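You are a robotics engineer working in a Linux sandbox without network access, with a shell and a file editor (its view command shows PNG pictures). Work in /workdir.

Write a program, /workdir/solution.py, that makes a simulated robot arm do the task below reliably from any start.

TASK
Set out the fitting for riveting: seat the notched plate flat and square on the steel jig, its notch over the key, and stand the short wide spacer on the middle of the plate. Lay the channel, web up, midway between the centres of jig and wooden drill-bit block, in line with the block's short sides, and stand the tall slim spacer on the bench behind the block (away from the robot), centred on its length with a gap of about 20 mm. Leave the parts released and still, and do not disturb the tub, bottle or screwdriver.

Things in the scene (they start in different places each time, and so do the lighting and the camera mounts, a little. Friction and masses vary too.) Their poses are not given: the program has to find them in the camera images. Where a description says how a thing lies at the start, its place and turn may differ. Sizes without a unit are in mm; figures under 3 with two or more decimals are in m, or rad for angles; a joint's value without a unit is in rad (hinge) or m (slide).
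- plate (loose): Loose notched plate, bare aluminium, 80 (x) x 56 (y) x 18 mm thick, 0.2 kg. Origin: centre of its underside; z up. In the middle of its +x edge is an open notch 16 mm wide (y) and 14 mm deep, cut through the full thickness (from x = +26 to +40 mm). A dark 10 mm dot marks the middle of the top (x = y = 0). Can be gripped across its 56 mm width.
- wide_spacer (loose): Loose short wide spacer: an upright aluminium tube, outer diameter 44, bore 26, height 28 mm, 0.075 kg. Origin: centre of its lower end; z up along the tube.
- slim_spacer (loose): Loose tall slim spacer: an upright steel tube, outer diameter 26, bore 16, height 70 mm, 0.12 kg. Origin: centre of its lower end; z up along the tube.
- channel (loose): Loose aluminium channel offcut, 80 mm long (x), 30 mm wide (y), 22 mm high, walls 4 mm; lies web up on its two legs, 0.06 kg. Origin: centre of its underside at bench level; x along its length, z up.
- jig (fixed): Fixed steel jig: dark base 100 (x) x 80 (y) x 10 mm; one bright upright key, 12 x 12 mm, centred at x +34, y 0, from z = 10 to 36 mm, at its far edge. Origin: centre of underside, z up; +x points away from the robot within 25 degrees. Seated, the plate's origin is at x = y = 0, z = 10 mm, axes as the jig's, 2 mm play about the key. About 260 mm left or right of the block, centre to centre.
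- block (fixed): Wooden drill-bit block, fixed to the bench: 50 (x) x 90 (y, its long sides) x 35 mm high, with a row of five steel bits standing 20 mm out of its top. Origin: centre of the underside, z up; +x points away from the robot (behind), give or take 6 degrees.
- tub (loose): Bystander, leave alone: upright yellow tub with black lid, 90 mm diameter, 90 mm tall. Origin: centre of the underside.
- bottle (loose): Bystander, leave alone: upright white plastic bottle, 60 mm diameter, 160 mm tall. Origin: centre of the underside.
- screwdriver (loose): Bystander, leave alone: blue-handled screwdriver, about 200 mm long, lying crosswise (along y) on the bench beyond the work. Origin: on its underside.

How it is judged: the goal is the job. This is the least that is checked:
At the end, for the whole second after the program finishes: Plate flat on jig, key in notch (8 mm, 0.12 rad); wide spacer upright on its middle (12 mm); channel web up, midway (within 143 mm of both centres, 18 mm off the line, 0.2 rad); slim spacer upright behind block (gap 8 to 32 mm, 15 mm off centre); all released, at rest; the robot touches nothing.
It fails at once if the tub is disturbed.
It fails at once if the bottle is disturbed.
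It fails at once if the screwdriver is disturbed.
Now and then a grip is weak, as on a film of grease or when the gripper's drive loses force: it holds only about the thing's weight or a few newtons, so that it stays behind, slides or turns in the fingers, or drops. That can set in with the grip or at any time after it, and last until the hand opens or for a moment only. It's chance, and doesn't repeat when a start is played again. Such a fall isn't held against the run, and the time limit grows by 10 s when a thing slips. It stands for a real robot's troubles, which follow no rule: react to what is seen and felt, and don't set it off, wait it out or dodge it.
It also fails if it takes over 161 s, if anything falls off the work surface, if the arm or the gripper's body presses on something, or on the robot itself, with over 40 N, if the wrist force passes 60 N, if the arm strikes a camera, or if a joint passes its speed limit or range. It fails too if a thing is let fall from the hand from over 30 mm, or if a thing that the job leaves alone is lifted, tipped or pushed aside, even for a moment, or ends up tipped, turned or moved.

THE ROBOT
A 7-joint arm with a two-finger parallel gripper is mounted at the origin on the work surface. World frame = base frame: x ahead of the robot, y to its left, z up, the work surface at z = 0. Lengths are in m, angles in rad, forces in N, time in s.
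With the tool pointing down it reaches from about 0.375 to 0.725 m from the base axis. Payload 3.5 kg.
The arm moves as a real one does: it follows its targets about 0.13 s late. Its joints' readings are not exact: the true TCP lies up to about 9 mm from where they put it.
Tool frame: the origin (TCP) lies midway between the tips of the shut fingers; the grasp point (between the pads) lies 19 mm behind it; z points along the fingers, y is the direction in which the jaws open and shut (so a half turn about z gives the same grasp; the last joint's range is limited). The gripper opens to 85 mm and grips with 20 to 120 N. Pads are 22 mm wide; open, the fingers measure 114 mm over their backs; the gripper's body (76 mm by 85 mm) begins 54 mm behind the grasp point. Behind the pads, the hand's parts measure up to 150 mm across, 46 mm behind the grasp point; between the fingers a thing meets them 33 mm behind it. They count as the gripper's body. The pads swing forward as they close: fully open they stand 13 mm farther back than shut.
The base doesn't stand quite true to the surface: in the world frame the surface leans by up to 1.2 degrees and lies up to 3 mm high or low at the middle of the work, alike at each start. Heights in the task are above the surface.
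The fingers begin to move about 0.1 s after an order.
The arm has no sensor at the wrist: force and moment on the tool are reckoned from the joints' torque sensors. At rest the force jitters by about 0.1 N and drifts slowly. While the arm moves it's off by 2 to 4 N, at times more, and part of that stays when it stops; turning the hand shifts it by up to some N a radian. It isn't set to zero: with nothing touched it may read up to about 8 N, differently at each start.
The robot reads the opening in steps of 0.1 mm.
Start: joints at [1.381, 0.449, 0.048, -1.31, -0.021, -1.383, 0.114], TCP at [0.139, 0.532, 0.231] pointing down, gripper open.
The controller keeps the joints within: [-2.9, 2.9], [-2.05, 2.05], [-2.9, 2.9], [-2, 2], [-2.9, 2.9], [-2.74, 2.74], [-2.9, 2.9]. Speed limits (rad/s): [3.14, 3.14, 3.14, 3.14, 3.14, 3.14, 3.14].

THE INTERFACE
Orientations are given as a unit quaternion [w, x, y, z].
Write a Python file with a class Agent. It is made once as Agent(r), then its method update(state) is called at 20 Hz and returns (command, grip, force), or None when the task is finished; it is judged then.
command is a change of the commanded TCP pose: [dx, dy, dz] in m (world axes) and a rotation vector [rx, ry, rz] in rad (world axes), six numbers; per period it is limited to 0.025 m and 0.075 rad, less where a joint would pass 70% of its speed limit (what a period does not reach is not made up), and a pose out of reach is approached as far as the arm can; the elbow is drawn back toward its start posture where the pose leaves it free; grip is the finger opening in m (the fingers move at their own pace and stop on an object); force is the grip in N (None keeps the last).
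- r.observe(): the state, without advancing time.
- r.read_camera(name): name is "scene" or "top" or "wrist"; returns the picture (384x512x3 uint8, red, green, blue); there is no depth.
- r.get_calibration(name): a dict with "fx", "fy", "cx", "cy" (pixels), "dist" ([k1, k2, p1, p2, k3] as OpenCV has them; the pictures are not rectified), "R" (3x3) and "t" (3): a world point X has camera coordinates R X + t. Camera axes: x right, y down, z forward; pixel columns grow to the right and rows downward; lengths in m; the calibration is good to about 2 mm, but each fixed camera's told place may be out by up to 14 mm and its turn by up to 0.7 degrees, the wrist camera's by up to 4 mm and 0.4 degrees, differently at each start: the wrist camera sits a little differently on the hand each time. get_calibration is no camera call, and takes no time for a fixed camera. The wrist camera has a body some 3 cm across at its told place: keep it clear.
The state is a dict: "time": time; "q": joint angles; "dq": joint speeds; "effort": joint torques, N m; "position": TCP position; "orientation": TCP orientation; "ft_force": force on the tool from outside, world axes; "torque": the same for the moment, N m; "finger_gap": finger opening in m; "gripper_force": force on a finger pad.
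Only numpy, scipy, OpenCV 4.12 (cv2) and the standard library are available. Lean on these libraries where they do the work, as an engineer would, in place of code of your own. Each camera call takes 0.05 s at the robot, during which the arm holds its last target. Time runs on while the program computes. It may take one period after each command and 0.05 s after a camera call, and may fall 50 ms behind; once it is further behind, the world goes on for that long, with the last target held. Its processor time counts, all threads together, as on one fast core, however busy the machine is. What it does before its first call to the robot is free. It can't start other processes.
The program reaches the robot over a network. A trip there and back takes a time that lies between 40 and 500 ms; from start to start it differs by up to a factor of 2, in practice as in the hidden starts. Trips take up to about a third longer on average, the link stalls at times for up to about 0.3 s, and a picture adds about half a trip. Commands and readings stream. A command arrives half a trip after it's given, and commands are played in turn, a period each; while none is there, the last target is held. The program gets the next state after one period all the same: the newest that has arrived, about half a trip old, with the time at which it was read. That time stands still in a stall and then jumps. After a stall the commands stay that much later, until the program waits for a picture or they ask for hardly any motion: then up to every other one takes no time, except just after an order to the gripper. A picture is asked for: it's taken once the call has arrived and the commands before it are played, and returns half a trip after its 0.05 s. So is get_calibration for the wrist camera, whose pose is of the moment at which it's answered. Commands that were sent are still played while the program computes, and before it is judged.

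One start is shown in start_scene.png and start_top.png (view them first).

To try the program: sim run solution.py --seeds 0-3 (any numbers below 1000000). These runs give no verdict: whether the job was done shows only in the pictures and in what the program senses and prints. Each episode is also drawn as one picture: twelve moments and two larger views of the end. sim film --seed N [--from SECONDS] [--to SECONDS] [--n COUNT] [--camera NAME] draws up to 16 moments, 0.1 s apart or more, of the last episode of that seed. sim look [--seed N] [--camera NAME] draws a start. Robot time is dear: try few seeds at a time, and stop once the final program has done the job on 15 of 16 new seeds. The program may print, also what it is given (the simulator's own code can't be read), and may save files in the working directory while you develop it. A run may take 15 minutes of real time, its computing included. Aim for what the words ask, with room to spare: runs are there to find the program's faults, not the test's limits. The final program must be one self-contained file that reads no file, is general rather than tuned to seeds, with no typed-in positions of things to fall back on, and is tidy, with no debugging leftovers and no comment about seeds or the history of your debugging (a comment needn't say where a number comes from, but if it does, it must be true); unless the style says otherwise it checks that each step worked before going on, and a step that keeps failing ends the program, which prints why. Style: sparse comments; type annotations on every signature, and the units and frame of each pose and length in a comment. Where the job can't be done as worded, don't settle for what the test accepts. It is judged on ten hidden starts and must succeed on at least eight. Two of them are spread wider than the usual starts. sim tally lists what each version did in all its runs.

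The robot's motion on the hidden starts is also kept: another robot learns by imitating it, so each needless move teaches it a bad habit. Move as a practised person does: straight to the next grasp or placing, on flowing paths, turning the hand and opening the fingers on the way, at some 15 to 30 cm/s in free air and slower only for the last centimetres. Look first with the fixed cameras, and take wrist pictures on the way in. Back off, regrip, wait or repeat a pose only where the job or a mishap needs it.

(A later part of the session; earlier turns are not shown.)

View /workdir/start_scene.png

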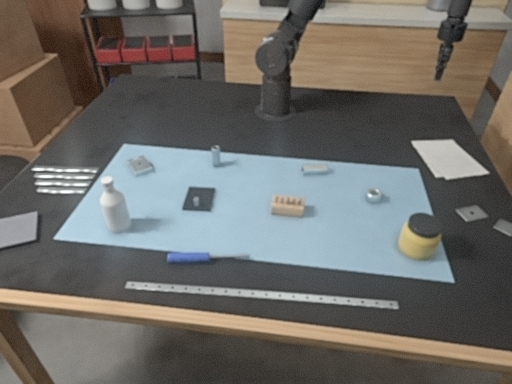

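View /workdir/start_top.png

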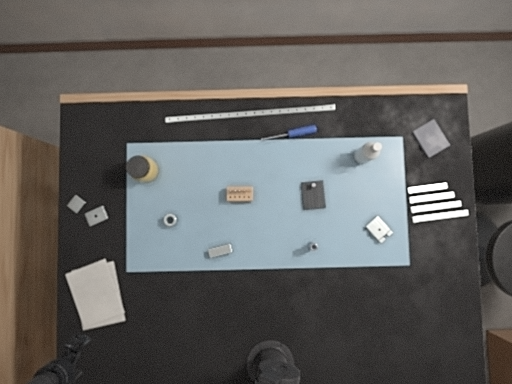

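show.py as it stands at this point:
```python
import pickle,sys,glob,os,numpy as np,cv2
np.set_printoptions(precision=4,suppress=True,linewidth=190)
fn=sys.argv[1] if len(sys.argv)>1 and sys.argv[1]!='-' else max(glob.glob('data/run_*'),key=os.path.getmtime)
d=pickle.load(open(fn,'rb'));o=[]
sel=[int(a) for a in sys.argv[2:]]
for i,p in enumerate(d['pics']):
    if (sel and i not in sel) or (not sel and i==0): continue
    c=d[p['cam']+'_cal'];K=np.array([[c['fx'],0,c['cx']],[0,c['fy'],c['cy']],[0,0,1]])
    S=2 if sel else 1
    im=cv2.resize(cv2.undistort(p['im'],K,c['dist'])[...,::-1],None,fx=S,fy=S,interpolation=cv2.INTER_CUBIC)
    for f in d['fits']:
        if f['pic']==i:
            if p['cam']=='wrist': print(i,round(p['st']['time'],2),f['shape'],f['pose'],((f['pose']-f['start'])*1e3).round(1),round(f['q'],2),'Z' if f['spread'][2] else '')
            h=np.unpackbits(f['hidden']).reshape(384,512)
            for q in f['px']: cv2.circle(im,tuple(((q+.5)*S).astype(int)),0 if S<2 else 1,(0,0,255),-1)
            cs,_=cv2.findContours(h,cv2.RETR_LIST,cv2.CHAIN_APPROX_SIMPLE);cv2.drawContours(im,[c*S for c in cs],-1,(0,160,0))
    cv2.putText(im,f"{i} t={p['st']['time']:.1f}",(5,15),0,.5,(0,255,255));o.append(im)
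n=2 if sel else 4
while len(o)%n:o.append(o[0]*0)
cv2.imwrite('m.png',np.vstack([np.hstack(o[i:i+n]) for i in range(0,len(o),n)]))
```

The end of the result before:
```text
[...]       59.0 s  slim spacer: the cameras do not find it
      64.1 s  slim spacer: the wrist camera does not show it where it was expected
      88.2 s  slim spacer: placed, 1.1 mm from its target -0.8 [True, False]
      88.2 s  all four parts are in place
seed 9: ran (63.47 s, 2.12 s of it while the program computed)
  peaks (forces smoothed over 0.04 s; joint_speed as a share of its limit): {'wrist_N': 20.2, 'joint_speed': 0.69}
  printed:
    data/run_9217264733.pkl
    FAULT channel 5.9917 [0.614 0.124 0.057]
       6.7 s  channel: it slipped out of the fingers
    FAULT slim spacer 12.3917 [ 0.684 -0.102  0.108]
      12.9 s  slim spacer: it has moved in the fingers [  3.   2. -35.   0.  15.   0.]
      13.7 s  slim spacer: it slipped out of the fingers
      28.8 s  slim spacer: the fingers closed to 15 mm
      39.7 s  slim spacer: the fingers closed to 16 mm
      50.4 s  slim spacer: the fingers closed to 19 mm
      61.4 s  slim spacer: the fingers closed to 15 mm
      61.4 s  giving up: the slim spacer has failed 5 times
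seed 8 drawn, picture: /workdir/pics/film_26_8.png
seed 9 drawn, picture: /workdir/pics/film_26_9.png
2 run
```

```bash
cd /workdir; python3 show.py data/run_9217264733.pkl; cp m.png m2.png; python3 show.py data/run_9217264514.pkl;
```

View /workdir/m2.png

View /workdir/m.png

```text
1 3.49 (0.08, 0.03, 0.022) [ 0.5406  0.2831 -0.0038  1.918   0.      0.    ] [  0.8  -0.7  -3.8 -41.    0.    0. ] 1.0 Z
1 3.49 (0.08, 0.03, 0.022) [ 0.5406  0.2831 -0.0038  1.9175  0.      0.    ] [-0.   0.   0.  -0.5  0.   0. ] 1.0 
2 8.0 (0.08, 0.03, 0.022) [ 0.6038  0.1062 -0.0038  0.9605  0.      0.    ] [-0.3  0.1  0.  28.8  0.   0. ] 0.93 
3 9.69 (0.026, 0.026, 0.07) [ 0.5079 -0.0235 -0.0038  0.1     0.      0.    ] [-0.5 -0.7  0.   0.   0.   0. ] 0.98 
4 12.86 (0.026, 0.026, 0.07) [ 0.6745 -0.1073  0.0716  0.1201 -0.0025 -0.    ] [-2.2 -0.3  0.   0.   0.   0. ] 0.24 
4 12.86 (0.026, 0.026, 0.07) [ 0.6868 -0.1007  0.0371  0.1201  0.0127 -0.    ] [-2.3  0.4 -2.5  0.  15.2  0. ] 0.73 Z
4 12.86 (0.05, 0.09, 0.055) [ 0.6894 -0.099  -0.0038  0.0683  0.      0.    ] [-2.6  0.4  0.  22.2  0.   0. ] 0.76 
4 12.86 (0.2, 0.025, 0.025) [ 0.808  -0.0373 -0.0038  1.4282  0.      0.    ] [ 0.3 -0.1  0.  -3.   0.   0. ] 0.8 
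5 14.61 (0.026, 0.026, 0.07) [ 0.6688 -0.1086 -0.0038  0.      0.      0.    ] [-1.  -0.7  0.   0.   0.   0. ] 0.41 
5 14.61 (0.026, 0.026, 0.07) [ 0.6688 -0.1086 -0.0038  0.      0.      0.    ] [-1.  -0.7  0.   0.   0.   0. ] 0.41 
8 20.79 (0.07, 0.026, 0.026) [ 0.8965 -0.2048 -0.0038  1.6091  0.      0.    ] [  0.1   1.    0.  -11.7   0.    0. ] 0.86 
9 23.44 (0.07, 0.026, 0.026) [ 0.8932 -0.1997 -0.0038  1.6225  0.      0.    ] [-0.5  1.4  0.  13.4  0.   0. ] 0.52 
10 31.9 (0.07, 0.026, 0.026) [ 0.8856 -0.2017 -0.0038  1.6085  0.      0.    ] [  1.2  -1.8   0.  -12.3   0.    0. ] 0.93 
11 34.67 (0.07, 0.026, 0.026) [ 0.8901 -0.1746 -0.0038  1.6211  0.      0.    ] [ -0.6   1.4   0.  -37.4   0.    0. ] 0.93 
12 42.64 (0.07, 0.026, 0.026) [ 0.8848 -0.1841 -0.0038  1.6076  0.      0.    ] [  0.8  -1.    0.  -13.2   0.    0. ] 0.91 
13 45.42 (0.07, 0.026, 0.026) [ 0.8894 -0.1568 -0.0038  1.601   0.      0.    ] [ 0.7  2.   0.  43.4  0.   0. ] 0.86 
14 53.45 (0.07, 0.026, 0.026) [ 0.8841 -0.1724 -0.0038  1.6081  0.      0.    ] [ 0.4  2.9  0.  -9.1  0.   0. ] 0.88 
15 56.27 (0.07, 0.026, 0.026) [ 0.889  -0.1435 -0.0038  1.6014  0.      0.    ] [-0.6  3.7  0.  -6.7  0.   0. ] 0.87 
1 4.32 (0.08, 0.056, 0.018) [ 0.4239  0.0379 -0.001   5.4036  0.      0.    ] [-0.5  0.6 -1.   9.1  0.   0. ] 1.0 Z
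1 4.32 (0.08, 0.056, 0.018) [ 0.4239  0.0379 -0.001   5.4036  0.      0.    ] [-0. -0.  0.  0.  0.  0.] 1.0 
2 7.85 (0.08, 0.056, 0.018) [ 0.6824 -0.0719  0.051  -0.0532  0.0001 -0.0005] [ -2.3   0.7   0.  -23.3   0.    0. ] 0.57 
2 7.85 (0.08, 0.056, 0.018) [ 0.6783 -0.0732  0.0423 -0.0326  0.029  -0.0005] [-1.2 -0.3 -0.6 -2.8 28.9  0. ] 0.87 Z
2 7.85 (0.1, 0.08, 0.036) [ 0.7021 -0.0716 -0.0043 -0.0159  0.      0.    ] [ -1.1  -0.2  -3.3 -36.    0.    0. ] 1.0 Z
2 7.85 (0.1, 0.08, 0.036) [ 0.7022 -0.0717 -0.0025 -0.0109  0.      0.    ] [ 0.1 -0.   0.   5.1  0.   0. ] 0.98 
3 9.98 (0.08, 0.056, 0.018) [ 0.6809 -0.0815  0.0075 -0.0094  0.      0.    ] [ 0.8  0.8  0.  -9.4  0.   0. ] 0.96 
4 12.88 (0.08, 0.056, 0.018) [ 0.6795 -0.0691  0.0492 -0.0146  0.0002  0.0004] [-0.   1.1  0.  -3.3  0.   0. ] 0.8 
4 12.88 (0.1, 0.08, 0.036) [ 0.7022 -0.0727 -0.0044 -0.0145  0.      0.    ] [-0.  -2.3 -1.8 46.3  0.   0. ] 1.0 Z
4 12.88 (0.1, 0.08, 0.036) [ 0.7022 -0.0726 -0.0031 -0.0147  0.      0.    ] [ 0.   0.1  0.  -0.2  0.   0. ] 1.0 
5 16.23 (0.08, 0.056, 0.018) [ 0.7018 -0.072   0.0069 -0.0173  0.      0.    ] [ 0.1  0.5  0.  -2.6  0.   0. ] 0.98 
6 18.27 (0.044, 0.044, 0.028) [ 0.4572 -0.0837 -0.0017  0.      0.      0.    ] [-0.3  0.5  0.   0.   0.   0. ] 1.0 
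7 21.51 (0.044, 0.044, 0.028) [ 0.6769 -0.0702  0.0603 -0.018  -0.002  -0.0001] [-0.7 -2.1  0.   0.   0.   0. ] 0.36 
7 21.51 (0.044, 0.044, 0.028) [ 0.6769 -0.0704  0.0369 -0.018  -0.1634 -0.0001] [ -1.1  -2.6  -7.6   0.  -61.5   0. ] 0.57 Z
7 21.51 (0.08, 0.056, 0.018) [ 0.7016 -0.0727  0.0069 -0.0129  0.      0.    ] [-0.2 -0.7  0.   4.4  0.   0. ] 0.98 
8 23.38 (0.044, 0.044, 0.028) [ 0.6674 -0.0737  0.0249  0.      0.      0.    ] [ 0.  -1.1  0.   0.   0.   0. ] 0.91 
9 25.89 (0.044, 0.044, 0.028) [ 0.6718 -0.0706  0.0595 -0.0124  0.     -0.0001] [0.1 0.5 0.  0.  0.  0. ] 0.72 
9 25.89 (0.08, 0.056, 0.018) [ 0.7019 -0.0726  0.0069 -0.015   0.      0.    ] [ 0.2  0.1  0.  -2.1  0.   0. ] 1.0 
10 28.73 (0.044, 0.044, 0.028) [ 0.702  -0.0729  0.0249 -0.015   0.      0.    ] [0.1 0.7 0.  0.  0.  0. ] 0.78 
11 31.73 (0.08, 0.03, 0.022) [ 0.4166 -0.4359 -0.0004  1.3587  0.      0.    ] [-0.8  0.1  1.4  0.6  0.   0. ] 1.0 Z
11 31.73 (0.08, 0.03, 0.022) [ 0.4167 -0.4359 -0.0007  1.3588  0.      0.    ] [ 0.  -0.   0.   0.2  0.   0. ] 1.0 
12 36.49 (0.08, 0.03, 0.022) [ 0.4775 -0.1817 -0.0013  0.8829  0.      0.    ] [0.9 0.9 0.  1.1 0.  0. ] 0.84 
12 36.49 (0.08, 0.03, 0.022) [ 0.4791 -0.1742 -0.0077  0.8586 -0.0849  0.0769] [  -4.7   -7.6  -18.2  -23.1  115.1 -323.1] 0.92 Z
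13 38.09 (0.08, 0.03, 0.022) [ 0.4785 -0.1815 -0.0013  0.8841  0.      0.    ] [-0.2  1.1  0.   1.2  0.   0. ] 0.82 
14 41.89 (0.08, 0.03, 0.022) [ 0.6839  0.0595  0.0526  0.0303 -0.0014  0.0003] [ 3.   0.3  0.  -6.2  0.   0. ] 0.64 
14 41.89 (0.08, 0.03, 0.022) [ 0.678   0.0587  0.0483  0.071  -0.1757  0.0003] [-1.1 -0.7 -4.7 34.4 25.7  0. ] 0.68 Z
14 41.89 (0.1, 0.08, 0.036) [ 0.7002 -0.0708 -0.0031 -0.0183  0.      0.    ] [-0.1 -2.7  0.  -3.6  0.   0. ] 0.67 
14 41.89 (0.05, 0.09, 0.055) [ 0.6777  0.1881 -0.0025  0.0887  0.      0.    ] [ 0.  -0.1  0.  51.4  0.   0. ] 0.53 
15 44.66 (0.08, 0.03, 0.022) [ 0.6891  0.0595 -0.0024  0.0561  0.      0.    ] [ 0.2 -0.1  0.  17.4  0.   0. ] 0.78 
16 46.88 (0.026, 0.026, 0.07) [ 0.55    0.2989 -0.0021  0.1     0.      0.    ] [0.7 0.1 0.  0.  0.  0. ] 0.95 
17 49.99 (0.026, 0.026, 0.07) [ 0.6733  0.1898  0.0724  0.0896 -0.0005  0.0004] [ 0.9 -0.   0.   0.   0.   0. ] 0.58 
17 49.99 (0.026, 0.026, 0.07) [0.668  0.1888 0.0644 0.0896 0.0196 0.0004] [-1.5  0.6  0.1  0.  20.1  0. ] 0.75 Z
17 49.99 (0.05, 0.09, 0.055) [ 0.6736  0.1891 -0.0025  0.0696  0.      0.    ] [ -1.3   0.    0.  -19.1   0.    0. ] 0.87 
17 49.99 (0.2, 0.025, 0.025) [ 0.8215 -0.0377 -0.0028  1.562   0.      0.    ] [-2.9  4.6  0.  12.1  0.   0. ] 0.48 
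18 52.89 (0.026, 0.026, 0.07) [ 0.6533  0.1826 -0.0024  0.      0.      0.    ] [-1.4 -0.1  0.   0.   0.   0. ] 0.41 
18 52.89 (0.026, 0.026, 0.07) [ 0.6533  0.1826 -0.0024  0.      0.      0.    ] [-1.4 -0.1  0.   0.   0.   0. ] 0.41 
21 58.96 (0.07, 0.026, 0.026) [ 0.8794  0.0805 -0.0031  1.6207  0.      0.    ] [-0.5 -1.1  0.  -0.1  0.   0. ] 0.43 
21 58.96 (0.07, 0.026, 0.026) [ 0.8794  0.0805 -0.0031  1.6207  0.      0.    ] [-0.5 -1.1  0.  -0.1  0.   0. ] 0.43 
22 61.43 (0.07, 0.026, 0.026) [ 0.6571  0.1948 -0.0024  1.6354  0.      0.    ] [ 1.6 -1.8  0.  14.6  0.   0. ] 0.66 
24 64.12 (0.07, 0.026, 0.026) [ 0.6769  0.2035 -0.0024  1.6168  0.      0.    ] [ -0.9   2.6   0.  -18.6   0.    0. ] 0.47 
25 65.23 (0.07, 0.026, 0.026) [ 0.6982  0.1789 -0.0026  1.5344  0.      0.    ] [ -1.9   1.2   0.  -36.4   0.    0. ] 0.31 
25 65.23 (0.07, 0.026, 0.026) [ 0.5776  0.1528 -0.002   0.3669  0.      0.    ] [ -0.7   0.6   0.  -25.8   0.    0. ] 0.84 
26 67.9 (0.07, 0.026, 0.026) [ 0.5765  0.1495 -0.002   0.39    0.      0.    ] [-0.2 -1.3  0.  23.1  0.   0. ] 0.62 
27 81.47 (0.026, 0.026, 0.07) [ 0.5398  0.1932 -0.0019 -1.1781  0.      0.    ] [0.  0.7 0.  0.  0.  0. ] 0.98 
28 84.6 (0.026, 0.026, 0.07) [ 0.6666  0.1896  0.0724 -0.1596 -0.0016  0.0018] [0.6 0.  0.  0.  0.  0. ] 0.86 
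28 84.6 (0.05, 0.09, 0.055) [ 0.6735  0.1893 -0.0025  0.0341  0.      0.    ] [ -1.4   0.4   0.  -35.4   0.    0. ] 0.68 
28 84.6 (0.2, 0.025, 0.025) [ 0.8244 -0.0423 -0.0028  1.5499  0.      0.    ] [0. 0. 0. 0. 0. 0.] 0.0 
29 88.23 (0.026, 0.026, 0.07) [ 0.7311  0.1902 -0.0031 -0.1909  0.      0.    ] [-0.1 -0.1  0.   0.   0.   0. ] 0.87
```

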